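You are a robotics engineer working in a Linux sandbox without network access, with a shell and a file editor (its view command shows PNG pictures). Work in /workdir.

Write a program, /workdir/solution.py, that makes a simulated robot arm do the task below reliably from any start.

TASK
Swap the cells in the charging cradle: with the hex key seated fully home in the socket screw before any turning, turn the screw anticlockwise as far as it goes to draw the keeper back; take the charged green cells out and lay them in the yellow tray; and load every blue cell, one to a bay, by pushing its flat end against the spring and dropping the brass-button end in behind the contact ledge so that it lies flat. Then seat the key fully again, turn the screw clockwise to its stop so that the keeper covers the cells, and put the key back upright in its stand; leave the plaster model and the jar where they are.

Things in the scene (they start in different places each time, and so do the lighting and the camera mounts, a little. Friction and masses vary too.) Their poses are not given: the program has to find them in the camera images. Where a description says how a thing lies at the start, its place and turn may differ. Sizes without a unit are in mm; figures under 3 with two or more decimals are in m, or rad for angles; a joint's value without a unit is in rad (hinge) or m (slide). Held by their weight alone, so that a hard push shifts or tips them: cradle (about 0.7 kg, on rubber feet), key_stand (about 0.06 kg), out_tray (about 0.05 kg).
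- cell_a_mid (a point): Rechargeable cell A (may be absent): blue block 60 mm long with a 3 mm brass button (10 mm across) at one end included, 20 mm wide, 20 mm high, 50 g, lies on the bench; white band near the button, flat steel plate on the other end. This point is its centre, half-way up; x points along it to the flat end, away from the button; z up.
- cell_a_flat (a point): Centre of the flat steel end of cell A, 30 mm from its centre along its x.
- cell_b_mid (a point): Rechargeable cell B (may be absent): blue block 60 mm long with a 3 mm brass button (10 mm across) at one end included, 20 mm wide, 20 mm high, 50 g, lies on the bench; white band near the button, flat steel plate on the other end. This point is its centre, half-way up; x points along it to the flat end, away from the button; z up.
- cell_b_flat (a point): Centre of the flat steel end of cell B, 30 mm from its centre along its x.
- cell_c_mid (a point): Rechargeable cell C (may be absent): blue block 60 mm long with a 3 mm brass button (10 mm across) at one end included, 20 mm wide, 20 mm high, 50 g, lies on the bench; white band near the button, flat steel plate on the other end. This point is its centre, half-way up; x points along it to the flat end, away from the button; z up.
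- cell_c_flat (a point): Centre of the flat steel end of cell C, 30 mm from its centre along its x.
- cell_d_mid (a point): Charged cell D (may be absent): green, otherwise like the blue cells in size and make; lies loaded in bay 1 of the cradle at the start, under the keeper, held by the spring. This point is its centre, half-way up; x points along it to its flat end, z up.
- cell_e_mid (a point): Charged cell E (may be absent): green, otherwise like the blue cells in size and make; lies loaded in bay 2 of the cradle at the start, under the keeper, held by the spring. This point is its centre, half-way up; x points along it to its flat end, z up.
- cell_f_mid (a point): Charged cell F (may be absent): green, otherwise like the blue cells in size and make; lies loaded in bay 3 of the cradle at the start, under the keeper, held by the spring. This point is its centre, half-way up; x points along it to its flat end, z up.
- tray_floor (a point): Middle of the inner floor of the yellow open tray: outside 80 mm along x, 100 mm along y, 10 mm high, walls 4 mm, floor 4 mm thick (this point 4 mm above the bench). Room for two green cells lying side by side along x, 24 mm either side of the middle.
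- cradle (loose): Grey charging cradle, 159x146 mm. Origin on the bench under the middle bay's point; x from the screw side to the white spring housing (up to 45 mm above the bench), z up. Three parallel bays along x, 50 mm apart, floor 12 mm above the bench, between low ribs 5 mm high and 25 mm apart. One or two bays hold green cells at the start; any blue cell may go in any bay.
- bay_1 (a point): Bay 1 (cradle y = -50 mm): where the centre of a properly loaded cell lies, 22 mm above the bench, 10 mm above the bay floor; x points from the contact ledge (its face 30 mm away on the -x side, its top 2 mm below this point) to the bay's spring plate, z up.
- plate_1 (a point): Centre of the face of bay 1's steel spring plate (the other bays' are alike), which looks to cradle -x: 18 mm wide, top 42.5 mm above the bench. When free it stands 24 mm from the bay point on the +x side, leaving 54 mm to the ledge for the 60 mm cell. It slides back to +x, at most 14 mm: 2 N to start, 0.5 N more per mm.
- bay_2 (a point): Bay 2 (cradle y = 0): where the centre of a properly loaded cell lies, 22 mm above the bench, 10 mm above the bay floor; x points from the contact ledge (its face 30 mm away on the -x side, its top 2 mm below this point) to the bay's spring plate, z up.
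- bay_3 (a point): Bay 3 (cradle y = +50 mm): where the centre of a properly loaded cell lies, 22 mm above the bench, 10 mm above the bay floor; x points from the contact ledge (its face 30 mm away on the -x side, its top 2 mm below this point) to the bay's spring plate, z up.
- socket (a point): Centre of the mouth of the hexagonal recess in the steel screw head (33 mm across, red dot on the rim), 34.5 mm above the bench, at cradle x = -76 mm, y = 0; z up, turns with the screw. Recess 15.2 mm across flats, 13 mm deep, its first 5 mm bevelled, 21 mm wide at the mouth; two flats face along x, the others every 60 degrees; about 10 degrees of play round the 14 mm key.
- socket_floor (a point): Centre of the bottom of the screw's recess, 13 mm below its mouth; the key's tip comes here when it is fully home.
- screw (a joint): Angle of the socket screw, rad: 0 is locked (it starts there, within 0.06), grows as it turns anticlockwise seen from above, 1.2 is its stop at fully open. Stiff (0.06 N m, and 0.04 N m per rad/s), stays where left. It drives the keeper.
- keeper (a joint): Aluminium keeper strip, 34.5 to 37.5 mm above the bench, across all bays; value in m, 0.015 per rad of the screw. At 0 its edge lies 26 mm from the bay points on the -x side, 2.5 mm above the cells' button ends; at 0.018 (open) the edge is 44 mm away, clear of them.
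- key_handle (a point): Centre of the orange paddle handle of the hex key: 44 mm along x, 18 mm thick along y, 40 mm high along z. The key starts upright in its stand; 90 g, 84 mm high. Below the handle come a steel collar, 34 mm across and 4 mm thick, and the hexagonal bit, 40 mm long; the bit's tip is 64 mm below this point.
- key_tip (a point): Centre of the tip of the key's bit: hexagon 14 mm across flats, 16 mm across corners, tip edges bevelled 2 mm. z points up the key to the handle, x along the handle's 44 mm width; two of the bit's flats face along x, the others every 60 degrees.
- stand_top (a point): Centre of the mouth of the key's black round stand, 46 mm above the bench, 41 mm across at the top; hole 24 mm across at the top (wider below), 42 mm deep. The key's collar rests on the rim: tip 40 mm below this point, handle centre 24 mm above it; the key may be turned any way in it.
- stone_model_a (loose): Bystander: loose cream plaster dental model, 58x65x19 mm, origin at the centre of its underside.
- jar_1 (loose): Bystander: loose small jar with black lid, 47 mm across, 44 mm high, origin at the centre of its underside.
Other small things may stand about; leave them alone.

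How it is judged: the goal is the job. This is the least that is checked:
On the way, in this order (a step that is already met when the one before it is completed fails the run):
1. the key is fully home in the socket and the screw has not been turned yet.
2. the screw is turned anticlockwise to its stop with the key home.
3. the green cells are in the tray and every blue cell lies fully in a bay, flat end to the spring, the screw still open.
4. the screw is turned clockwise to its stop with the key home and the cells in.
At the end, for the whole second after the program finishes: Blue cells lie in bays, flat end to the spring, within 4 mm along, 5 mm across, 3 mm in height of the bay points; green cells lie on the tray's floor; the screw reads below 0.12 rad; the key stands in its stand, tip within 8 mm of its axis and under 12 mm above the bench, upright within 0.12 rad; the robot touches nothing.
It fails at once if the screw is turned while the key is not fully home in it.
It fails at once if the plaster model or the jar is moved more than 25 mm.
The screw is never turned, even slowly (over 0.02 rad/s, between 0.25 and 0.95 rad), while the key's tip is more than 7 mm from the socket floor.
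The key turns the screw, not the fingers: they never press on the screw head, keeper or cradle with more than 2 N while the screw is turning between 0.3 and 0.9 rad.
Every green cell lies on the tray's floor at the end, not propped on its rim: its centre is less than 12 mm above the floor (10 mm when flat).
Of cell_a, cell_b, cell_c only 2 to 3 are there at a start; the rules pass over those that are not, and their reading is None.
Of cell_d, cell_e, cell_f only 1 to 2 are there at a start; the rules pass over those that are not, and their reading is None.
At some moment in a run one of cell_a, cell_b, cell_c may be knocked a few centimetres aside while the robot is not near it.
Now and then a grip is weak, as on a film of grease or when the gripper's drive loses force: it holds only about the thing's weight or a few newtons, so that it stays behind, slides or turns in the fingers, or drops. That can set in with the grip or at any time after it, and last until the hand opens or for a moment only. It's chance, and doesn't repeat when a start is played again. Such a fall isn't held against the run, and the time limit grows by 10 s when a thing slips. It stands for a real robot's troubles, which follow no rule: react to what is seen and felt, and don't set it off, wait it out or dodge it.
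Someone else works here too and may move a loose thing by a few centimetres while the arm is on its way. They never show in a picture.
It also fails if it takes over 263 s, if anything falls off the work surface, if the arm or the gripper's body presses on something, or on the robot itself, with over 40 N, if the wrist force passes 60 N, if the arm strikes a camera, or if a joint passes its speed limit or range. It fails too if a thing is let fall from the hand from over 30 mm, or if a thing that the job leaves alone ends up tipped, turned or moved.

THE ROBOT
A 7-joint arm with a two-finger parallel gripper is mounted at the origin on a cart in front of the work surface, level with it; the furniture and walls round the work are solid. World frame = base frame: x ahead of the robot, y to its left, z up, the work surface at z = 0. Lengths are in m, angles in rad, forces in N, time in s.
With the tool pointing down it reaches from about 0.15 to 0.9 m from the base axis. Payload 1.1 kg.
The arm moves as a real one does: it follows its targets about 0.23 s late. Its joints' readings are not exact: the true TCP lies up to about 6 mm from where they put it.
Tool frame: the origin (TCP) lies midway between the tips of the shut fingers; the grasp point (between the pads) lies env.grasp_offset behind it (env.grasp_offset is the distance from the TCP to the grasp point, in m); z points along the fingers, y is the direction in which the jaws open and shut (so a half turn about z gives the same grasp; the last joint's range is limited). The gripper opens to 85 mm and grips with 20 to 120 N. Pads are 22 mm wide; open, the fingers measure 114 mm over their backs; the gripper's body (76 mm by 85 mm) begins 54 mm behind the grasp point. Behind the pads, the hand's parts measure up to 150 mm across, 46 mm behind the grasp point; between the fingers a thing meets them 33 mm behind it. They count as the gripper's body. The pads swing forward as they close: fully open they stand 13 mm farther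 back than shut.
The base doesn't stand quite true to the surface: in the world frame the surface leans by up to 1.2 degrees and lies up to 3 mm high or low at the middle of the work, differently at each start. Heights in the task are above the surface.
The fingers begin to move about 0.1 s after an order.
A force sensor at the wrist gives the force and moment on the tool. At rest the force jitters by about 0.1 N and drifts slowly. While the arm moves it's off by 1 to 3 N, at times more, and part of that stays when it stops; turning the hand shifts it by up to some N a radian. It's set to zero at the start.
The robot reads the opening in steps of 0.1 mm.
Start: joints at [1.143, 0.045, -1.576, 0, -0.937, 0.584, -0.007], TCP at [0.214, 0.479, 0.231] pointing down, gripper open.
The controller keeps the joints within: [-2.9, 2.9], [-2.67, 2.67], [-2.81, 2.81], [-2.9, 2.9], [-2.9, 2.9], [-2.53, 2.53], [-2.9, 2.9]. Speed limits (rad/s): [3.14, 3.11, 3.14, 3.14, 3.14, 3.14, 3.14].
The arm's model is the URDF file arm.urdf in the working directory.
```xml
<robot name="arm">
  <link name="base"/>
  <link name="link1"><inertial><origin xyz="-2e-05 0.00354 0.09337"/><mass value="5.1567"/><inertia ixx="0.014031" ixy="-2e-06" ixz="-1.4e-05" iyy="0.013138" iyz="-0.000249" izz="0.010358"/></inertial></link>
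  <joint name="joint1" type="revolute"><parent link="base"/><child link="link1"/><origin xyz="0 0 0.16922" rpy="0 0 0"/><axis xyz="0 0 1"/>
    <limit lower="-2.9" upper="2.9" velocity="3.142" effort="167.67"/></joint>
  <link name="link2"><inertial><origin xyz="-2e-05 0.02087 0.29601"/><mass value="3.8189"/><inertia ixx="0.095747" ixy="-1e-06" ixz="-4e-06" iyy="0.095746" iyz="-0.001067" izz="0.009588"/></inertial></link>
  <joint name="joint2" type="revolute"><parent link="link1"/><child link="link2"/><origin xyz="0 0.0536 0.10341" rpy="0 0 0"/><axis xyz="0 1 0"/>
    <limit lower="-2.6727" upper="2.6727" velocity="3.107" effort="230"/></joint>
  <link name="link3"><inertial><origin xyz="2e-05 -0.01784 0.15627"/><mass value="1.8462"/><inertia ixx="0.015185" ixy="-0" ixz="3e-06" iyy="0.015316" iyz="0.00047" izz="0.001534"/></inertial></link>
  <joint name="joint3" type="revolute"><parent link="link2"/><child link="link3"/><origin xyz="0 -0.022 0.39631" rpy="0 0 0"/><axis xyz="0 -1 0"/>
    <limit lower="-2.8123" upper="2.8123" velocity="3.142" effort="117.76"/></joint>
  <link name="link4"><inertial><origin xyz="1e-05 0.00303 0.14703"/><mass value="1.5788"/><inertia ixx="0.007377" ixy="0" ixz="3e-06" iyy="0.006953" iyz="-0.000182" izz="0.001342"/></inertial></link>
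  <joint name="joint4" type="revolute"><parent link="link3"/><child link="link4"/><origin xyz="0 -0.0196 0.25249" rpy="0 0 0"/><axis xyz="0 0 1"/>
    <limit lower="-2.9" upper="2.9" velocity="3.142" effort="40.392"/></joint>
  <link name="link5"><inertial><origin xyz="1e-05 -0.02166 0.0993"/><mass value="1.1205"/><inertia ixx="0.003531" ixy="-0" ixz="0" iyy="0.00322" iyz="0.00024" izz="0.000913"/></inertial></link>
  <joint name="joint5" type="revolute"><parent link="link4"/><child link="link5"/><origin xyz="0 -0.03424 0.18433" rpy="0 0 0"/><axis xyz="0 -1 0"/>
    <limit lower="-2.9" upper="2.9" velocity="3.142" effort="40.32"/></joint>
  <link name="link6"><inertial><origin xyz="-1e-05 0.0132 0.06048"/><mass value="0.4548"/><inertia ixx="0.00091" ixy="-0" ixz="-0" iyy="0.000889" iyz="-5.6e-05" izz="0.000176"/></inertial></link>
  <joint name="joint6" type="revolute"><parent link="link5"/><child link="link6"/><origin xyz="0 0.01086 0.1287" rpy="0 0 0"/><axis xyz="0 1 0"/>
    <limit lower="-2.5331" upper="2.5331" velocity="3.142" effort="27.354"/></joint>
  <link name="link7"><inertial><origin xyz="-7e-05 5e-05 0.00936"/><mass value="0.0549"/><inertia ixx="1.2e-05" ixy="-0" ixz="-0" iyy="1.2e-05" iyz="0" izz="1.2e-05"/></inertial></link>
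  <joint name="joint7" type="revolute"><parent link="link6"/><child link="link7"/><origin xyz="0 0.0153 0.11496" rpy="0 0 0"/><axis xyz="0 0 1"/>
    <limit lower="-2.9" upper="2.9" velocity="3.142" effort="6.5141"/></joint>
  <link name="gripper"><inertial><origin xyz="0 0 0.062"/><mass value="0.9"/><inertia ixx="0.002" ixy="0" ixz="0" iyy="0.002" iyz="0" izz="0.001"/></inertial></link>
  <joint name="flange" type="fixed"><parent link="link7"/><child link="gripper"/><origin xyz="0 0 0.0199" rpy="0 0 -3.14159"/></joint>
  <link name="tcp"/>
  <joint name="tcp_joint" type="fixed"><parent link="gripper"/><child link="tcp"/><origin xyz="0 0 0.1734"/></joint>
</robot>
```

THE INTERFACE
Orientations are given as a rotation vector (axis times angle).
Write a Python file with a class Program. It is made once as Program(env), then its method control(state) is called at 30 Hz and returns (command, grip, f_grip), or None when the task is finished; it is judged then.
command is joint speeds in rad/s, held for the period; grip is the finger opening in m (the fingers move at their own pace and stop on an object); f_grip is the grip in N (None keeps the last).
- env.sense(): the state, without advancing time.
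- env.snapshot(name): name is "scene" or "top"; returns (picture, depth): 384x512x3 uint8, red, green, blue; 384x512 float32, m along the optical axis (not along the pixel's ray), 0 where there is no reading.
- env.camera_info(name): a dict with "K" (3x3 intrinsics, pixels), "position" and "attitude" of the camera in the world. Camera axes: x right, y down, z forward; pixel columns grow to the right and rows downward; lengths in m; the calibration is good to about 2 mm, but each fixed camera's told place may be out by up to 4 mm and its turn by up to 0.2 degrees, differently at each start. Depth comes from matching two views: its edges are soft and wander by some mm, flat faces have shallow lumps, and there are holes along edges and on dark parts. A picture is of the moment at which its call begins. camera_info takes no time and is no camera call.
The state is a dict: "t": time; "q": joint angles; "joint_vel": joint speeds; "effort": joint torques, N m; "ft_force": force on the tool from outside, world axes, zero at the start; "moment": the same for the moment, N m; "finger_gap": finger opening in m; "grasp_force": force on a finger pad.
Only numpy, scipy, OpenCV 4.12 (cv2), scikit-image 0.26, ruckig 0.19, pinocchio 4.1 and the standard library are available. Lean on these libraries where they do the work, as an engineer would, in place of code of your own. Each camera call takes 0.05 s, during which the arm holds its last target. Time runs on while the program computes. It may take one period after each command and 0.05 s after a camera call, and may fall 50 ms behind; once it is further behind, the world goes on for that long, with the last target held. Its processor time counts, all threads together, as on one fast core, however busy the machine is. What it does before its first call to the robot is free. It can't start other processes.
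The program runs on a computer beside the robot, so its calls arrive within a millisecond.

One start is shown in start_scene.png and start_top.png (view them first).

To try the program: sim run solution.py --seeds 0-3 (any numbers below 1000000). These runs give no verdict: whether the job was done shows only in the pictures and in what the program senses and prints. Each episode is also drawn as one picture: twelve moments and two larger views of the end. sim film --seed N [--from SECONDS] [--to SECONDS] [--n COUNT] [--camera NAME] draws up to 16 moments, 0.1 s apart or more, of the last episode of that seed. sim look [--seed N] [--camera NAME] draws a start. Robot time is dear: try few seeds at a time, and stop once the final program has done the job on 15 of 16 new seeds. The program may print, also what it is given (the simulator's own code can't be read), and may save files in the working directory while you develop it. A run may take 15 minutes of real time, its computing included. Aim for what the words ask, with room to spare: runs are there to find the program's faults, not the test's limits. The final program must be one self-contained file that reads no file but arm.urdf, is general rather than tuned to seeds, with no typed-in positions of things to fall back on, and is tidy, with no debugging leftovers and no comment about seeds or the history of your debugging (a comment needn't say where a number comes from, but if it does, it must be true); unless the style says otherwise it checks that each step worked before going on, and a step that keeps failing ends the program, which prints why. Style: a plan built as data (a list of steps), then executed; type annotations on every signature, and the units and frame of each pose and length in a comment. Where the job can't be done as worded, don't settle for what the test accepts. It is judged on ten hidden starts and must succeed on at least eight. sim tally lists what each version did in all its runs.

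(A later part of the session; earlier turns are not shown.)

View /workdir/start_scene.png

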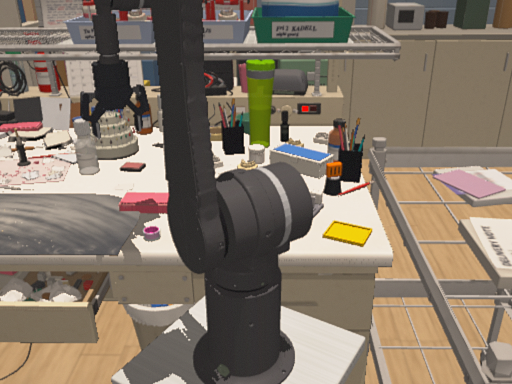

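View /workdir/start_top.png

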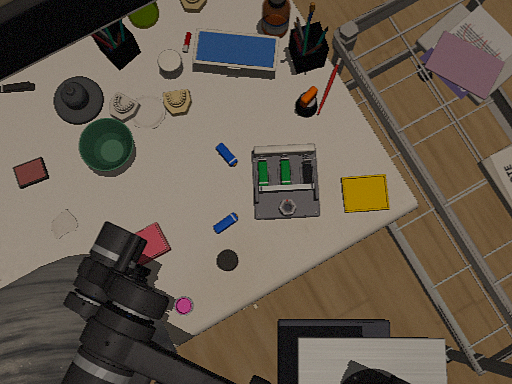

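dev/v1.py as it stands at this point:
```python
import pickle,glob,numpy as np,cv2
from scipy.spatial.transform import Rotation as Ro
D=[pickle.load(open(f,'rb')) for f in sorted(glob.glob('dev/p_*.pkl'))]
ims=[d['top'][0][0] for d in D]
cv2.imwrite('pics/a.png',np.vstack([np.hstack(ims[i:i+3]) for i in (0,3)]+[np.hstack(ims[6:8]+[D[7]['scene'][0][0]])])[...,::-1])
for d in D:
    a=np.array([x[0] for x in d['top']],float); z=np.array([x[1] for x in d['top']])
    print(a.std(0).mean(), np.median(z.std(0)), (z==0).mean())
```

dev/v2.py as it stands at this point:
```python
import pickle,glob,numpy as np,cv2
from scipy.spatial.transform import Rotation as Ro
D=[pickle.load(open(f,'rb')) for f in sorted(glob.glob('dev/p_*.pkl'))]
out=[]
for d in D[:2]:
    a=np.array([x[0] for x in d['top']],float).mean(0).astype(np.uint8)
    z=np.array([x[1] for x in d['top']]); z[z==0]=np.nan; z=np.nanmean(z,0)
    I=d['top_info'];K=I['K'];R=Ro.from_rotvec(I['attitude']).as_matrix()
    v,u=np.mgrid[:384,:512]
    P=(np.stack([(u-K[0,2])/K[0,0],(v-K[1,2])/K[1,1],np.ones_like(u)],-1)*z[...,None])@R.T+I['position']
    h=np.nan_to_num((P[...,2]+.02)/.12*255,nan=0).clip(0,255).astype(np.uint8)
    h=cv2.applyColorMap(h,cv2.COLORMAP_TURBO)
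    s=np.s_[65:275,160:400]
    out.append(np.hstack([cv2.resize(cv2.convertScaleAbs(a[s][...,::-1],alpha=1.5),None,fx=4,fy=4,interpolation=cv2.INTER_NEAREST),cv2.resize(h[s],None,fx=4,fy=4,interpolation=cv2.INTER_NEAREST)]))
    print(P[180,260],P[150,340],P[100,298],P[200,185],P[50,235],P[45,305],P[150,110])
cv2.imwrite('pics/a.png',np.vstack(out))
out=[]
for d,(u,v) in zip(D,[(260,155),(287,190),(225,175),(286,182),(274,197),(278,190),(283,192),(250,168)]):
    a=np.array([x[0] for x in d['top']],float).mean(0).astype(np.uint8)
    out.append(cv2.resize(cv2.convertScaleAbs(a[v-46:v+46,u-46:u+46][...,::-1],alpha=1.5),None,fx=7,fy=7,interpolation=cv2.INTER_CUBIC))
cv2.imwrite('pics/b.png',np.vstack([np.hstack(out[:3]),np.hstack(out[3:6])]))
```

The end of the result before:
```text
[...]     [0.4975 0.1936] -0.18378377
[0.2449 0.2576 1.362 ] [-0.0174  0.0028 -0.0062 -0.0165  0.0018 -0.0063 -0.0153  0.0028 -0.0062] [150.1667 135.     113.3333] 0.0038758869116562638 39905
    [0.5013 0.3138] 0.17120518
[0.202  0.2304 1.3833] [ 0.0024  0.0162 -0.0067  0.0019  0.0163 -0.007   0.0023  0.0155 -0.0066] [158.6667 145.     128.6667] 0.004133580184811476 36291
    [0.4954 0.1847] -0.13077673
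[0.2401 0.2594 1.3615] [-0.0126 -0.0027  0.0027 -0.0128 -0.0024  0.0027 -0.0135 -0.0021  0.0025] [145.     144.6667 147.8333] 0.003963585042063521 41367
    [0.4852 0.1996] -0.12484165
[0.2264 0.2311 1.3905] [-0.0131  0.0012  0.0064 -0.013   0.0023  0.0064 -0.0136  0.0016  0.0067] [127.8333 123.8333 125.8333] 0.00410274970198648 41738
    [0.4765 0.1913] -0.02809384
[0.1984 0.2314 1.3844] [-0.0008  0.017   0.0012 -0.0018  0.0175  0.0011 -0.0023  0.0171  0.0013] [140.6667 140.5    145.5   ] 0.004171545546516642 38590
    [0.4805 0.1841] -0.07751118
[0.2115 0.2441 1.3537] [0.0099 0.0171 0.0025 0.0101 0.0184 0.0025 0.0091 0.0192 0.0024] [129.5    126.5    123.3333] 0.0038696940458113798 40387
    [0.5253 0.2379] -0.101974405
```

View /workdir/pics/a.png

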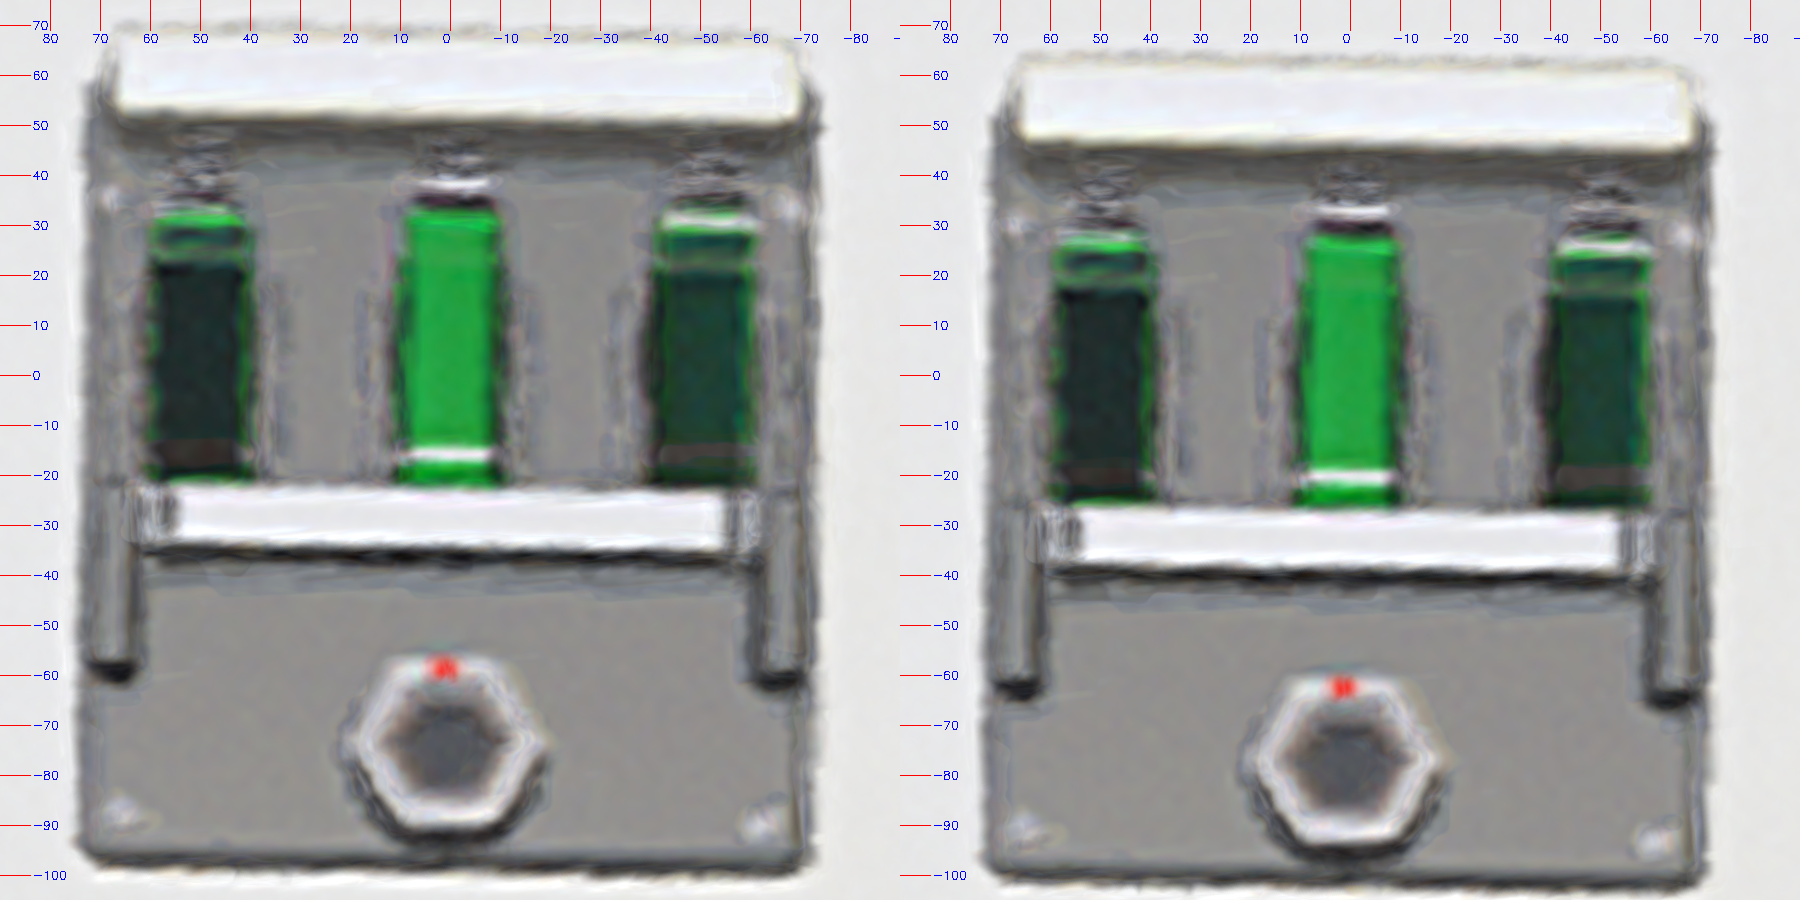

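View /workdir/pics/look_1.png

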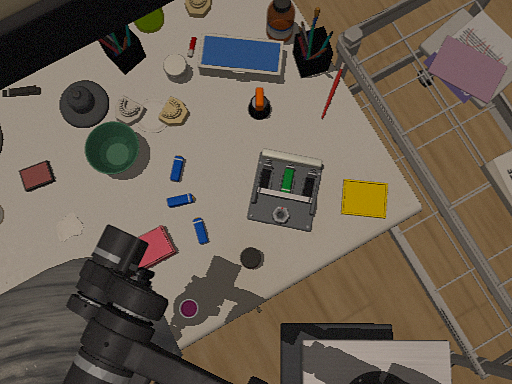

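```bash
cd /workdir; cat > dev/a_vision.py <<'E'
"""Swap the cells in the charging cradle.

Units: m, rad, N and s throughout; the constant MM turns millimetres into metres.

Frames:
  bench  the world frame, leaned and raised so that the work surface is z = 0. Every pose is in
         this frame unless its comment says otherwise.
  hand   origin at the TCP, z up the fingers towards the wrist, y along the jaws' travel.
  cradle, cell, tray, key  as in the task's description; the key's origin is its tip.

A pose is the vector (x, y, z, yaw, lean, tilt): turn by yaw about z and by lean about the turned
y axis, then tip the whole by tilt about the bench's x axis.

Things are found in the top camera by fitting rendered models to the picture. The arm is matched
to the camera by touching the bench and by showing its fingertips.
"""
from __future__ import annotations

from dataclasses import dataclass, field
from functools import partial
from itertools import product
from typing import Any, Callable, Generator, Optional, Sequence

import cv2
import numpy as np
import pinocchio as pin
from ruckig import InputParameter, Ruckig, Trajectory
from scipy.optimize import approx_fprime, least_squares
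from scipy.spatial.transform import Rotation

Array = np.ndarray
Command = tuple[Array, float, float]  # joint speeds rad/s, finger opening m, grip N
Action = Generator[Command, None, Any]

MM = 1e-3
DT = 1 / 30  # s, control period
X, Y, Z, YAW, LEAN, TILT = range(6)

# Cradle frame: lengths in m, angles in rad.
BAY_Y = (-50 * MM, 0.0, 50 * MM)
BAY_FLOOR = 12 * MM
PLATE_X = 24 * MM  # face of a free spring plate
CRADLE_TOP = 45 * MM
SOCKET_X = -76 * MM
SOCKET_MOUTH = 34.5 * MM
SOCKET_FLOOR = 21.5 * MM
SOCKET_PLAY = 0.175  # the key turns this far before it drives the screw
SCREW_SHUT, SCREW_OPEN = 0.0, 1.2
KEEPER_PITCH = 0.015  # m per rad of the screw
# Other things, in their own frames, m.
CELL_LENGTH, CELL_WIDTH = 60 * MM, 20 * MM
TRAY_FLOOR = 4 * MM
HANDLE_WIDTH, HANDLE_THICKNESS, HANDLE_Z = 44 * MM, 18 * MM, 64 * MM
STAND_TOP = 46 * MM
STOWED_TIP = 6 * MM  # height of the key's tip when its collar rests on the stand


class Fault(Exception):
    """An attempt at a step did not work; the text says why."""


# ------------------------------------------------------------------------------------ geometry

def pose(x: float = 0, y: float = 0, z: float = 0, yaw: float = 0, lean: float = 0,
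         tilt: float = 0) -> Array:
    return np.array([x, y, z, yaw, lean, tilt], float)


def rotation(p: Array) -> Array:
    return Rotation.from_euler("yzx", p[[LEAN, YAW, TILT]]).as_matrix()


def to_outer(p: Array, points: Any) -> Array:
    """Points (m) given in the frame at pose p, in the frame that p is given in."""
    return np.asarray(points, float) @ rotation(p).T + p[:3]


def to_inner(p: Array, points: Any) -> Array:
    """The inverse of to_outer."""
    return (np.asarray(points, float) - p[:3]) @ rotation(p)


def offset(p: Array, x: float = 0, y: float = 0, z: float = 0, yaw: float = 0) -> Array:
    """The level pose p, moved (m) and turned (rad) in its own frame."""
    return pose(*to_outer(p, (x, y, z)), p[YAW] + yaw)


def wrap(angle: float, period: float = 2 * np.pi, about: float = 0.0) -> float:
    """The angle (rad) that is equal up to whole periods and nearest to about."""
    return (angle - about + period / 2) % period - period / 2 + about


def apart(a: Array, b: Array) -> float:
    """Level distance (m) between two poses or points."""
    return float(np.hypot(*(a[:2] - b[:2])))


# -------------------------------------------------------------------------------------- models

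# Rough colours of faces that look up, as red, green, blue relative to the bench's.
COLOURS = {
    "bench": (1, 1, 1), "white": (1, 1, 1), "deck": (.58, .58, .58), "steel": (.85, .85, .85),
    "recess": (.38, .38, .38), "black": (.12, .12, .12), "pad": (.6, .6, .6),
    "blue": (.15, .5, 1.2), "green": (.15, .95, .3), "orange": (1.4, .6, .05),
    "yellow": (1.3, 1.1, .05), "brass": (1, .75, .3),
}
# Weights on red, green, blue. The coloured ones are zero on grey, so shadows hardly show in them.
CHANNELS = {"grey": (1 / 3, 1 / 3, 1 / 3), "blue": (-1, 0, 1), "green": (-.5, 1, -.5),
            "orange": (1, 0, -1), "yellow": (.5, .5, -1)}


@dataclass(frozen=True)
class Solid:
    """A convex prism or frustum."""
    corners: Array  # m; the lower ring, then the upper ring, both anticlockwise from above
    colour: str


def box(x: Sequence[float], y: Sequence[float], z: Sequence[float], colour: str) -> Solid:
    """A box from its (low, high) extents in mm."""
    ring = [(x[0], y[0]), (x[1], y[0]), (x[1], y[1]), (x[0], y[1])]
    return Solid(np.array([(*c, h) for h in z for c in ring]) * MM, colour)


def prism(sides: int, across: Sequence[float], z: Sequence[float], colour: str, x: float = 0,
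          yaw: float = 0) -> Solid:
    """A regular prism at x with a flat facing yaw (rad); (lower, upper) widths and heights, mm."""
    a = yaw + (np.arange(sides) + .5) * 2 * np.pi / sides
    ring = np.c_[np.cos(a), np.sin(a)] / (2 * np.cos(np.pi / sides))
    rings = [np.c_[ring * w + (x, 0), np.full(sides, h)] for w, h in zip(across, z)]
    return Solid(np.vstack(rings) * MM, colour)


def placed(p: Array, solids: list[Solid]) -> list[Solid]:
    turn = rotation(p).T
    return [Solid(s.corners @ turn + p[:3], s.colour) for s in solids]


# Models list their solids in drawing order, far ones first. Sizes that the task's description
# does not give were measured in the top camera's pictures.

def cradle_model(screw: float) -> list[Solid]:
    """Cradle frame; screw is the screw's angle, rad."""
    edge = -26 - screw * KEEPER_PITCH / MM
    return [box((-98, 61), (-73, 73), (0, 12), "deck"),
            *[box((-28, 23), (y - 11.5, y + 11.5), (12, 12.1), "black") for y in (-50, 0, 50)],
            box((44.5, 60), (-67, 67), (12, 45), "white"),
            *[box((-62, -26), (y - 4, y + 4), (12, 39), "deck") for y in (-67, 67)],
            box((edge - 13, edge), (-62, 62), (34.5, 37.5), "white"),
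            prism(6, (33, 33), (20, 34.5), "steel", -76, screw),
            prism(6, (19, 19), (33, 33.1), "recess", -76, screw)]


def cell_model(colour: str) -> list[Solid]:
    """Cell frame."""
    half = (-10, 10)
    return [box((-30, -27), (-4.5, 4.5), (-4.5, 4.5), "brass"), box((-27, -22), half, half, colour),
            box((-22, -19), half, half, "white"), box((-19, 29.5), half, half, colour)]


# Key frame; the stand's and the tray's origins are on the bench under their middles.
KEY = [prism(6, (14, 14), (0, 40), "steel"), prism(12, (34, 34), (40, 44), "steel"),
       box((-22, 22), (-9, 9), (44, 84), "orange")]
STAND = [prism(16, (48, 41), (0, 46), "black")]
TRAY = [box((-40, 40), (-50, 50), (0, 10), "yellow")]


def finger_model(gap: float, side: int) -> list[Solid]:
    """Hand frame: the finger on the +y (side 1) or -y (side -1) side at an opening of gap, m."""
    def span(inner: float, outer: float) -> list[float]:
        return sorted(side * (gap / MM / 2 + d) for d in (inner, outer))
    parts = [box((-11, 11), span(0, 7), (0, 37.5), "pad"),
             box((-11, 11), span(7, 7.5), (0, 37.5), "black"),
             box((-7.5, 7.5), span(7.5, 14.5), (12, 45), "black"),
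             box((-14, 14), span(2, 30), (45, 75), "black")]
    return parts if side > 0 else parts[::-1]


# -------------------------------------------------------------------------------------- vision

GRID = 2 * MM  # cell size of plan views; their rows run along x and their columns along y
PLAN_ORIGIN = np.array([0.1, -0.5])  # m; plan views cover the arm's reach ahead of its base
PLAN_SHAPE = (400, 650)
REACH = 0.85  # m from the base axis


def plan_to_bench(index: Any) -> Array:
    """Level position (m) of a plan view's (row, column)."""
    return PLAN_ORIGIN + GRID * np.asarray(index, float)


PLAN_XY = plan_to_bench(np.moveaxis(np.indices(PLAN_SHAPE), 0, -1))
IN_REACH = np.linalg.norm(PLAN_XY, axis=-1) < REACH


def disc(radius: int) -> Array:
    return cv2.getStructuringElement(cv2.MORPH_ELLIPSE, (2 * radius + 1, 2 * radius + 1))


class Camera:
    """The top camera; it fixes the bench frame from the plane that it sees at the start."""

    def __init__(self, env: Any) -> None:
        self.env = env
        info = env.camera_info("top")
        self.k = np.asarray(info["K"])
        self.turn = Rotation.from_rotvec(info["attitude"]).as_matrix()
        self.position = np.asarray(info["position"], float)  # m
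        depth = env.snapshot("top")[1]
        v, u = np.indices(depth.shape)
        self.rays = np.dstack([u, v, np.ones_like(u)]) @ np.linalg.inv(self.k).T  # camera frame
        points = self.points(depth)[::2, ::2].reshape(-1, 3)  # m, still in the world frame
        points = points[(abs(points[:, Z]) < .03) & (np.hypot(*points[:, :2].T) < 1)]
        basis = np.c_[points[:, :2], np.ones(len(points))]
        plane = least_squares(lambda c: basis @ c - points[:, Z], np.zeros(3), lambda c: basis,
                              loss="cauchy", f_scale=5 * MM).x
        # Bench frame in the world frame.
        self.bench_turn = Rotation.from_rotvec([plane[1], -plane[0], 0]).as_matrix()
        self.bench_origin = np.array([0, 0, plane[2]])  # m
        self.turn = self.bench_turn.T @ self.turn
        self.position = self.bench_turn.T @ (self.position - self.bench_origin)
        self.matrix = self.k @ self.turn.T @ np.c_[np.eye(3), -self.position]

    def points(self, depth: Array) -> Array:
        """The point (m) seen in each pixel, NaN where there is no reading."""
        return np.where(depth > 0, depth, np.nan)[..., None] * self.rays @ self.turn.T + self.position

    def project(self, points: Array) -> Array:
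        """Pixels (column, row) of points, m."""
        h = points @ self.matrix[:, :3].T + self.matrix[:, 3]
        return h[..., :2] / h[..., 2:]

    def picture(self) -> Picture:
        """The mean of two frames, in colours relative to the bench's."""
        frames = [self.env.snapshot("top") for _ in range(2)]
        rgb = np.mean([f[0] for f in frames], axis=0, dtype=np.float32)
        points = self.points(np.maximum(frames[0][1], frames[1][1]))
        level = rgb[(abs(points[..., Z]) < 12 * MM) & (np.hypot(points[..., X], points[..., Y]) < REACH)]
        lit = level[level.sum(1) > np.median(level.sum(1))]
        return Picture(self, rgb / np.median(lit, axis=0), points)


@dataclass
class Picture:
    camera: Camera
    rgb: Array  # the lit bench is (1, 1, 1)
    points: Array  # m, per pixel

    def plan(self, image: Array, z: float) -> Array:
        """An image as a plan view that is true for things at height z, m."""
        grid = np.array([[0, GRID, PLAN_ORIGIN[0]], [GRID, 0, PLAN_ORIGIN[1]], [0, 0, z], [0, 0, 1]])
        return cv2.warpPerspective(image.astype(np.float32), self.camera.matrix @ grid,
                                   PLAN_SHAPE[::-1], flags=cv2.INTER_LINEAR | cv2.WARP_INVERSE_MAP)

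    def mask(self, colour: str) -> Array:
        """Pixels of one of the strong colours, lit or in shadow."""
        r, g, b = np.moveaxis(self.rgb, -1, 0)
        if colour == "blue":
            return (b > 2 * r + .08) & (b > 1.4 * g)
        if colour == "green":
            return (g > 1.9 * r + .05) & (g > 1.65 * b)
        if colour == "orange":
            return (r > 3 * b + .25) & (g > .28 * r) & (g < .62 * r)
        return (g > 2.5 * b + .1) & (g > .68 * r) & (g < 1.1 * r)

    def bare(self) -> Array:
        """Pixels that show nothing but bench, lit or in shadow."""
        grey = self.rgb.mean(-1)
        even = cv2.morphologyEx(grey, cv2.MORPH_GRADIENT, disc(1)) < .5 * grey
        return (np.ptp(self.rgb, axis=-1) < .2 * grey) & (grey > .35) & even & (abs(self.points[..., Z]) < 14 * MM)

    def behind_arm(self) -> Array:
        """Pixels that show something higher than the work: the arm."""
        high = (self.points[..., Z] > .11).astype(np.uint8)
        return cv2.dilate(cv2.morphologyEx(high, cv2.MORPH_CLOSE, disc(5)), disc(3)) > 0


def render(camera: Camera, solids: list[Solid], corner: Array, shape: tuple[int, int]) -> tuple[Array, Array]:
    """Each face's share of each pixel in a window, and each face's rough colour.

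    corner is the window's first pixel (column, row). Face 0 is the bench; like faces of like
    colour count as one.
    """
    fine = 4  # samples per pixel side
    canvas = np.zeros((shape[0] * fine, shape[1] * fine), np.uint8)
    labels: dict[tuple[str, int], int] = {("bench", 0): 0}
    for solid in solids:
        n = len(solid.corners) // 2
        uv = ((camera.project(solid.corners) - corner + .5) * fine - .5) * 16
        faces = [(i, (i + 1) % n, n + (i + 1) % n, n + i) for i in range(n)]
        faces = [range(n, 2 * n), range(n - 1, -1, -1), *faces]
        uv = np.round(uv).astype(np.int32)
        for i, face in enumerate(faces):
            outline = uv[list(face)]
            if cv2.contourArea(outline, oriented=True) < 0:
                label = labels.setdefault((solid.colour, i if n == 4 else min(i, 2)), len(labels))
                cv2.fillConvexPoly(canvas, outline, label, shift=4)
    pixel = (np.arange(canvas.shape[0]) // fine * shape[1])[:, None] + np.arange(canvas.shape[1]) // fine
    counts = np.bincount((pixel * len(labels) + canvas).ravel(), minlength=shape[0] * shape[1] * len(labels))
    colours = [np.multiply(COLOURS[colour], .6 if face else 1) for colour, face in labels]
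    return counts.reshape(-1, len(labels)).astype(np.float32) / fine ** 2, np.array(colours)


def fit(picture: Picture, model: Callable[[Array], list[Solid]], starts: Sequence[Any], steps: Any,
        channels: Sequence[str], around: Optional[Array] = None, ignore: Optional[Array] = None,
        ceiling: float = np.inf) -> tuple[Array, float]:
    """Fit a model's parameters to the picture; returns them and the share of contrast explained.

    The best of starts is refined; steps are changes of the parameters that move the model by about
    half a pixel. The faces' brightness is fitted too, so the lighting does not matter. Only the
    pixels near the points around (m; by default the model) count, less those in ignore. Values
    above ceiling are cut off, which hides shadows beside black things.
    """
    camera = picture.camera
    if around is None:
        around = np.vstack([s.corners for s in model(np.asarray(starts[0], float))])
    region = np.zeros(picture.rgb.shape[:2], np.uint8)
    cv2.fillConvexPoly(region, cv2.convexHull(np.round(camera.project(around)).astype(np.int32)), 1)
    region = cv2.dilate(region, disc(4))
    u, v, width, height = cv2.boundingRect(region)
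    window = np.s_[v:v + height, u:u + width]
    used = (region > 0 if ignore is None else (region > 0) & ~ignore)[window].ravel()
    if used.sum() < 100:
        return np.asarray(starts[0], float), 0.0
    mix = np.array([CHANNELS[c] for c in channels], np.float32).T
    seen = np.minimum(picture.rgb[window].reshape(-1, 3) @ mix, ceiling)

    def detail(values: Array) -> Array:
        """Band-pass filter: drops both the pixel noise and the slow changes of the lighting."""
        image = (values * used[:, None]).reshape(height, width, -1).astype(np.float32)
        band = cv2.GaussianBlur(image, (0, 0), .7) - .8 * cv2.GaussianBlur(image, (0, 0), 3)
        return band.reshape(len(used), -1)[used].ravel().astype(float)

    def misfit(params: Array) -> Array:
        shares, colours = render(camera, model(params), np.array([u, v]), (height, width))
        rough = np.minimum(colours @ mix, ceiling)
        a = shares[used]
        levels = rough + np.linalg.solve(a.T @ a + 4 * np.eye(len(rough)), a.T @ (seen[used] - a @ rough))
        return detail(seen - shares @ levels)

    steps = np.asarray(steps, float)
    start = min((np.asarray(s, float) for s in starts), key=lambda s: np.abs(misfit(s)).sum())
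    scaled = lambda d: misfit(start + d * steps)
    best = least_squares(scaled, np.zeros(len(steps)), lambda d: approx_fprime(d, scaled, .7),
                         loss="soft_l1", f_scale=.05, ftol=2e-3, max_nfev=12)
    contrast = detail(seen - seen[used].mean(0))
    return start + best.x * steps, float(1 - best.fun @ best.fun / (contrast @ contrast + 1e-9))


def stencil(patches: Sequence[tuple[Any, Any, float]], yaw: float, radius: int) -> Array:
    """A plan-view kernel of rectangles (x extent, y extent, value; mm), turned by yaw, rad."""
    x, y = (np.indices((2 * radius + 1,) * 2) - radius) * GRID / MM
    along, across = x * np.cos(yaw) + y * np.sin(yaw), y * np.cos(yaw) - x * np.sin(yaw)
    kernel = np.zeros(x.shape, np.float32)
    for xs, ys, value in patches:
        kernel[(along > xs[0]) & (along < xs[1]) & (across > ys[0]) & (across < ys[1])] = value
    return kernel


def best_bar(view: Array, length: float, width: float, rim: float) -> tuple[Array, float]:
    """The level pose at which a length x width (m) bar best covers a 0..1 plan view, and its cover.

    Whatever lies in a 10 mm border round the bar counts against it, weighted by rim.
    """
    v0, u0, columns, rows = cv2.boundingRect((view > .5).astype(np.uint8))
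    if not rows:
        return pose(), 0.0
    radius = int(np.hypot(length, width) / 2 / GRID) + 8
    part = view[u0:u0 + rows, v0:v0 + columns]
    a, b = length / MM / 2, width / MM / 2
    best, cover = pose(), -np.inf
    for yaw in np.arange(18) * np.pi / 18:
        kernel = stencil([((-a - 10, a + 10), (-b - 10, b + 10), -rim), ((-a, a), (-b, b), 1)], yaw, radius)
        score = cv2.filter2D(part, -1, kernel / (kernel > 0).sum(), borderType=cv2.BORDER_CONSTANT)
        _, peak, _, (column, row) = cv2.minMaxLoc(score)
        if peak > cover:
            best, cover = pose(*plan_to_bench((u0 + row, v0 + column)), 0, yaw), peak
    return best, cover


def blobs(picture: Picture, colour: str, z: float, least: float, most: float) -> list[Array]:
    """Plan views, for height z (m), of the patches of a colour with areas from least to most, m^2."""
    view = picture.plan(picture.mask(colour), z)
    joined = cv2.morphologyEx((view > .5).astype(np.uint8), cv2.MORPH_CLOSE, disc(2))
    count, labels, stats, centres = cv2.connectedComponentsWithStats(joined)
    return [(labels == i).astype(np.float32) for i in range(1, count)
            if least < stats[i, cv2.CC_STAT_AREA] * GRID ** 2 < most
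            and IN_REACH[int(centres[i, 1]), int(centres[i, 0])]]


def fit_level(picture: Picture, solids: list[Solid], starts: Sequence[Array], channel: str,
              yaw_step: float, ignore: Optional[Array] = None) -> tuple[Array, float]:
    """Fit the position and yaw of a thing whose height and lean are those of starts[0]."""
    def full(p: Array) -> Array:
        return pose(p[0], p[1], starts[0][Z], p[2], starts[0][LEAN], starts[0][TILT])
    found, score = fit(picture, lambda p: placed(full(p), solids), [s[[X, Y, YAW]] for s in starts],
                       (MM, MM, yaw_step), [channel], ignore=ignore)
    return full(found), score


def fit_cradle(picture: Picture, guess: Array, screws: Sequence[float]) -> tuple[Array, float, float]:
    """The cradle's pose near guess, its screw's angle (rad) near one of screws, and the fit's score."""
    cells = cv2.dilate((picture.mask("blue") | picture.mask("green")).astype(np.uint8), disc(2)) > 0
    p, score = fit(picture, lambda p: placed(pose(p[0], p[1], 0, p[2]), cradle_model(p[3])),
                   [(guess[X], guess[Y], guess[YAW], s) for s in screws], (MM, MM, .012, .07), ["grey"],
                   ignore=cells | picture.behind_arm())
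    return pose(p[0], p[1], 0, p[2]), float(p[3]), score


def search_cradle(picture: Picture, yaws: Array) -> Array:
    """A rough pose of the cradle: the best match of its light and dark parts at any of yaws, rad."""
    view = picture.plan(np.minimum(picture.rgb.min(-1), 1), 25 * MM)
    view = cv2.resize(view, None, fx=.5, fy=.5, interpolation=cv2.INTER_AREA)
    patches = [((-110, 70), (-85, 85), 1), ((-100, 45), (-73, 73), .55), ((-92, -60), (-16, 16), .7),
               ((-48, -32), (-62, 62), .75), *[((-26, 26), (y - 12, y + 12), .15) for y in (-50, 0, 50)]]
    radius, best, match = 70, pose(), -np.inf
    padded = cv2.copyMakeBorder(view, *[radius // 2] * 4, cv2.BORDER_REPLICATE)
    for yaw in yaws:
        kernel = stencil(patches, yaw, radius)[::2, ::2]
        inside = (kernel > 0).astype(np.float32)
        kernel = (kernel - kernel[kernel > 0].mean()) * inside
        product_, total, squares = (cv2.matchTemplate(image, k, cv2.TM_CCORR) for image, k in
                                    ((padded, kernel), (padded, inside), (padded ** 2, inside)))
        score = product_ / np.sqrt(np.maximum(squares - total ** 2 / inside.sum(), 20))
        _, peak, _, (column, row) = cv2.minMaxLoc(score * IN_REACH[::2, ::2])
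        if peak > match:
            best, match = pose(*plan_to_bench((2 * row + .5, 2 * column + .5)), 0, yaw), peak
    return best


def find_tray(picture: Picture) -> Optional[Array]:
    views = blobs(picture, "yellow", 8 * MM, 3500 * MM ** 2, 11000 * MM ** 2)
    if not views:
        return None
    (column, row), (first, second), degrees = cv2.minAreaRect(cv2.findNonZero(max(views, key=np.sum)))
    yaw = -np.radians(degrees) + (0 if first > second else np.pi / 2)
    tray, score = fit_level(picture, TRAY, [pose(*plan_to_bench((row, column)), 0, yaw)], "yellow", .02,
                            cv2.dilate(picture.mask("green").astype(np.uint8), disc(2)) > 0)
    return tray if score > .6 else None


def find_cells(picture: Picture, colour: str, floor: Callable[[Array], float]) -> list[Array]:
    """Poses of the cells of a colour; floor gives the height (m) of what lies under a pose."""
    area = CELL_LENGTH * CELL_WIDTH
    cells = []
    for view in blobs(picture, colour, 25 * MM, .5 * area, 4 * area):
        while True:
            guess, cover = best_bar(view, 56 * MM, CELL_WIDTH, .15)
            if cover < .55:
                break
            view[(abs(to_inner(guess, np.dstack([PLAN_XY, view]))[..., :2]) < (.032, .012)).all(-1)] = 0
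            guess[Z] = floor(guess) + CELL_WIDTH / 2
            fits = [fit_level(picture, cell_model(colour), [offset(guess, yaw=turn)], colour, .04)
                    for turn in (0, np.pi)]
            cell, score = max(fits, key=lambda f: f[1])
            DEBUG(colour, cell, [f[1] for f in fits], cover)
            if score > .5:
                cells.append(cell)
    return cells


def find_upright_key(picture: Picture, tip_z: float) -> Optional[Array]:
    """The pose of the key if it stands upright with its tip at height tip_z, m."""
    best, best_score = None, .7
    for view in blobs(picture, "orange", tip_z + 80 * MM, 500 * MM ** 2, 1900 * MM ** 2):
        guess, _ = best_bar(view, HANDLE_WIDTH, HANDLE_THICKNESS, .3)
        guess[Z] = tip_z
        key, score = fit_level(picture, KEY[2:], [guess], "orange", .05)
        DEBUG("key", key, score)
        if score > best_score:
            best, best_score = key, score
    return best


def find_stand(picture: Picture, near: Array) -> Optional[Array]:
    """The pose of the stand, the round black thing within 80 mm of the pose near."""
    dark = picture.plan((picture.rgb.max(-1) < .25) & ~picture.behind_arm(), STAND_TOP / 2)
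    ring = 1.5 * np.pad(disc(11), 6) - .5 * disc(17)
    match = cv2.filter2D(dark, -1, ring / disc(11).sum())
    _, cover, _, (column, row) = cv2.minMaxLoc(match * (np.linalg.norm(PLAN_XY - near[:2], axis=-1) < .08))
    xy, score = fit(picture, lambda p: placed(pose(*p), STAND), [plan_to_bench((row, column))], (MM, MM),
                    ["grey"], ceiling=.4)
    DEBUG("stand", xy, cover, score)
    return pose(*xy) if cover > .5 and score > .6 else None


def find_fingertips(picture: Picture, hand: Array) -> Optional[Array]:
    """How far (x, y; m) the shut, tilted fingers are seen from where the pose hand puts them."""
    solids = placed(hand, finger_model(0, -1) + finger_model(0, 1))
    around = to_outer(hand, box((-22, 22), (-8, 16), (-14, 22), "").corners)
    starts = list(product(np.arange(-12, 13, 4) * MM, repeat=2))
    shift, score = fit(picture, lambda p: placed(pose(*p), solids), starts, (MM, MM), ["grey"], around,
                       ceiling=.45)
    DEBUG("tips", shift, score)
    return shift if score > .7 else None

E
cat > dev/t1.py <<'E'
import pickle,glob,time,sys
sys.path.insert(0,'dev')
import numpy as np,cv2
import a_vision as V
from a_vision import *
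np.set_printoptions(precision=4,suppress=True,linewidth=160)
V.DEBUG=lambda *a:print('    ',*[np.round(x,4) if not isinstance(x,str) else x for x in a])
class Env:
    def __init__(s,info,fr): s.i=info;s.f=fr;s.n=0
    def camera_info(s,n): return s.i
    def snapshot(s,n): s.n+=1; return s.f[s.n%len(s.f)]
def overlay(pic,solids,c,S=640,f=5):
    uv=pic.camera.project(np.asarray(c,float)); M=np.array([[f,0,S/2-f*uv[0]],[0,f,S/2-f*uv[1]]])
    o=cv2.warpAffine((pic.rgb[...,::-1]*200).clip(0,255).astype('u1'),M,(S,S),flags=cv2.INTER_CUBIC)
    for s in solids:
        p=pic.camera.project(s.corners)@M[:,:2].T+M[:,2];n=len(p)//2
        cv2.polylines(o,[(p[n:]*16).astype(np.int32)],True,(0,0,255),1,cv2.LINE_AA,4)
        cv2.polylines(o,[cv2.convexHull((p*16).astype(np.int32))],True,(255,0,255),1,cv2.LINE_AA,4)
    return o
if __name__=='__main__':
  out=[];o2=[]
  for f in sorted(glob.glob('dev/p_*.pkl')):
    d=pickle.load(open(f,'rb'));T=[time.process_time()];tk=lambda:T.append(time.process_time())
    cam=Camera(Env(d['top_info'],d['top']));tk();pic=cam.picture();tk()
    g=search_cradle(pic,np.arange(36)*np.pi/18);tk()
    cr,sc,s=fit_cradle(pic,g,[0,.6,1.2]);tk();print(g,cr,sc,s)
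    tray=find_tray(pic);tk();print(tray)
    bl=find_cells(pic,'blue',lambda p:0);tk();gr=find_cells(pic,'green',lambda p:.012);tk()
    print('green in cradle',[to_inner(cr,c[:3])*1e3 for c in gr])
    key=find_upright_key(pic,.006);tk();print(np.diff(T))
    S=placed(cr,cradle_model(sc))+placed(tray,TRAY)+placed(key,KEY)+placed(pose(*key[:2]),STAND)+sum([placed(c,cell_model('blue')) for c in bl+gr],[])
    out.append(overlay(pic,S,cr[:3]+[.03,0,0],940,4.2)); o2.append(overlay(pic,S,key[:3]+[0,0,.04],470,10))
  cv2.imwrite('pics/a.png',np.vstack([np.hstack(out[:2]),np.hstack(out[2:4])]))
  cv2.imwrite('pics/b.png',np.vstack([np.hstack(o2[:4]),np.hstack(o2[4:])]))
E
OMP_NUM_THREADS=1 python dev/t1.py
```

```text
[0.561 0.245 0.    0.    0.    0.   ] [0.5571 0.2461 0.     0.0332 0.     0.    ] 0.04041916753878986 0.7319295659851573
[0.5572 0.0551 0.     0.1383 0.     0.    ]
     blue [0.3635 0.3351 0.01   0.0639 0.     0.    ] [0.9031 0.8241] 0.9539
     blue [0.4409 0.4122 0.01   3.6529 0.     0.    ] [0.779  0.9343] 0.9056
     green [0.5563 0.2956 0.022  0.0336 0.     0.    ] [0.8461 0.8393] 0.9576
     green [0.5592 0.1967 0.022  0.0316 0.     0.    ] [0.8621 0.8548] 0.9778
green in cradle [array([ 0.8157, 49.4743, 22.    ]), array([  0.4546, -49.4767,  22.    ])]
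     key [0.6706 0.1516 0.006  2.9448 0.     0.    ] 0.8408
[0.0197 0.0115 0.1837 0.0731 0.0198 0.0953 0.0896 0.0233]
[0.497  0.193  0.     6.1087 0.     0.    ] [0.4958 0.1939 0.     6.089  0.     0.    ] 0.008210730678994398 0.7955335291005048
[ 0.462   0.0196  0.     -0.0999  0.      0.    ]
     blue [0.3872 0.3856 0.01   3.4446 0.     0.    ] [0.7967 0.9372] 0.8815
     blue [0.4546 0.4318 0.01   1.7838 0.     0.    ] [0.9204 0.8502] 0.9619
     blue [0.5278 0.4411 0.01   2.9643 0.     0.    ] [0.9483 0.7753] 0.956
     green [0.4982 0.1939 0.022  2.9431 0.     0.    ] [0.8387 0.7197] 0.8676
green in cradle [array([ 2.3883,  0.4785, 22.    ])]
     key [0.6653 0.2572 0.006  0.0163 0.     0.    ] 0.6722
[0.0172 0.013  0.1768 0.062  0.0175 0.1343 0.0449 0.02  ]
Traceback (most recent call last):
  File "/workdir/dev/t1.py", line 31, in <module>
    S=placed(cr,cradle_model(sc))+placed(tray,TRAY)+placed(key,KEY)+placed(pose(*key[:2]),STAND)+sum([placed(c,cell_model('blue')) for c in bl+gr],[])
                                                    ~~~~~~^^^^^^^^^
  File "/workdir/dev/a_vision.py", line 135, in placed
    turn = rotation(p).T
           ~~~~~~~~^^^
  File "/workdir/dev/a_vision.py", line 70, in rotation
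    return Rotation.from_euler("yzx", p[[LEAN, YAW, TILT]]).as_matrix()
                                      ~^^^^^^^^^^^^^^^^^^^
TypeError: 'NoneType' object is not subscriptable
```

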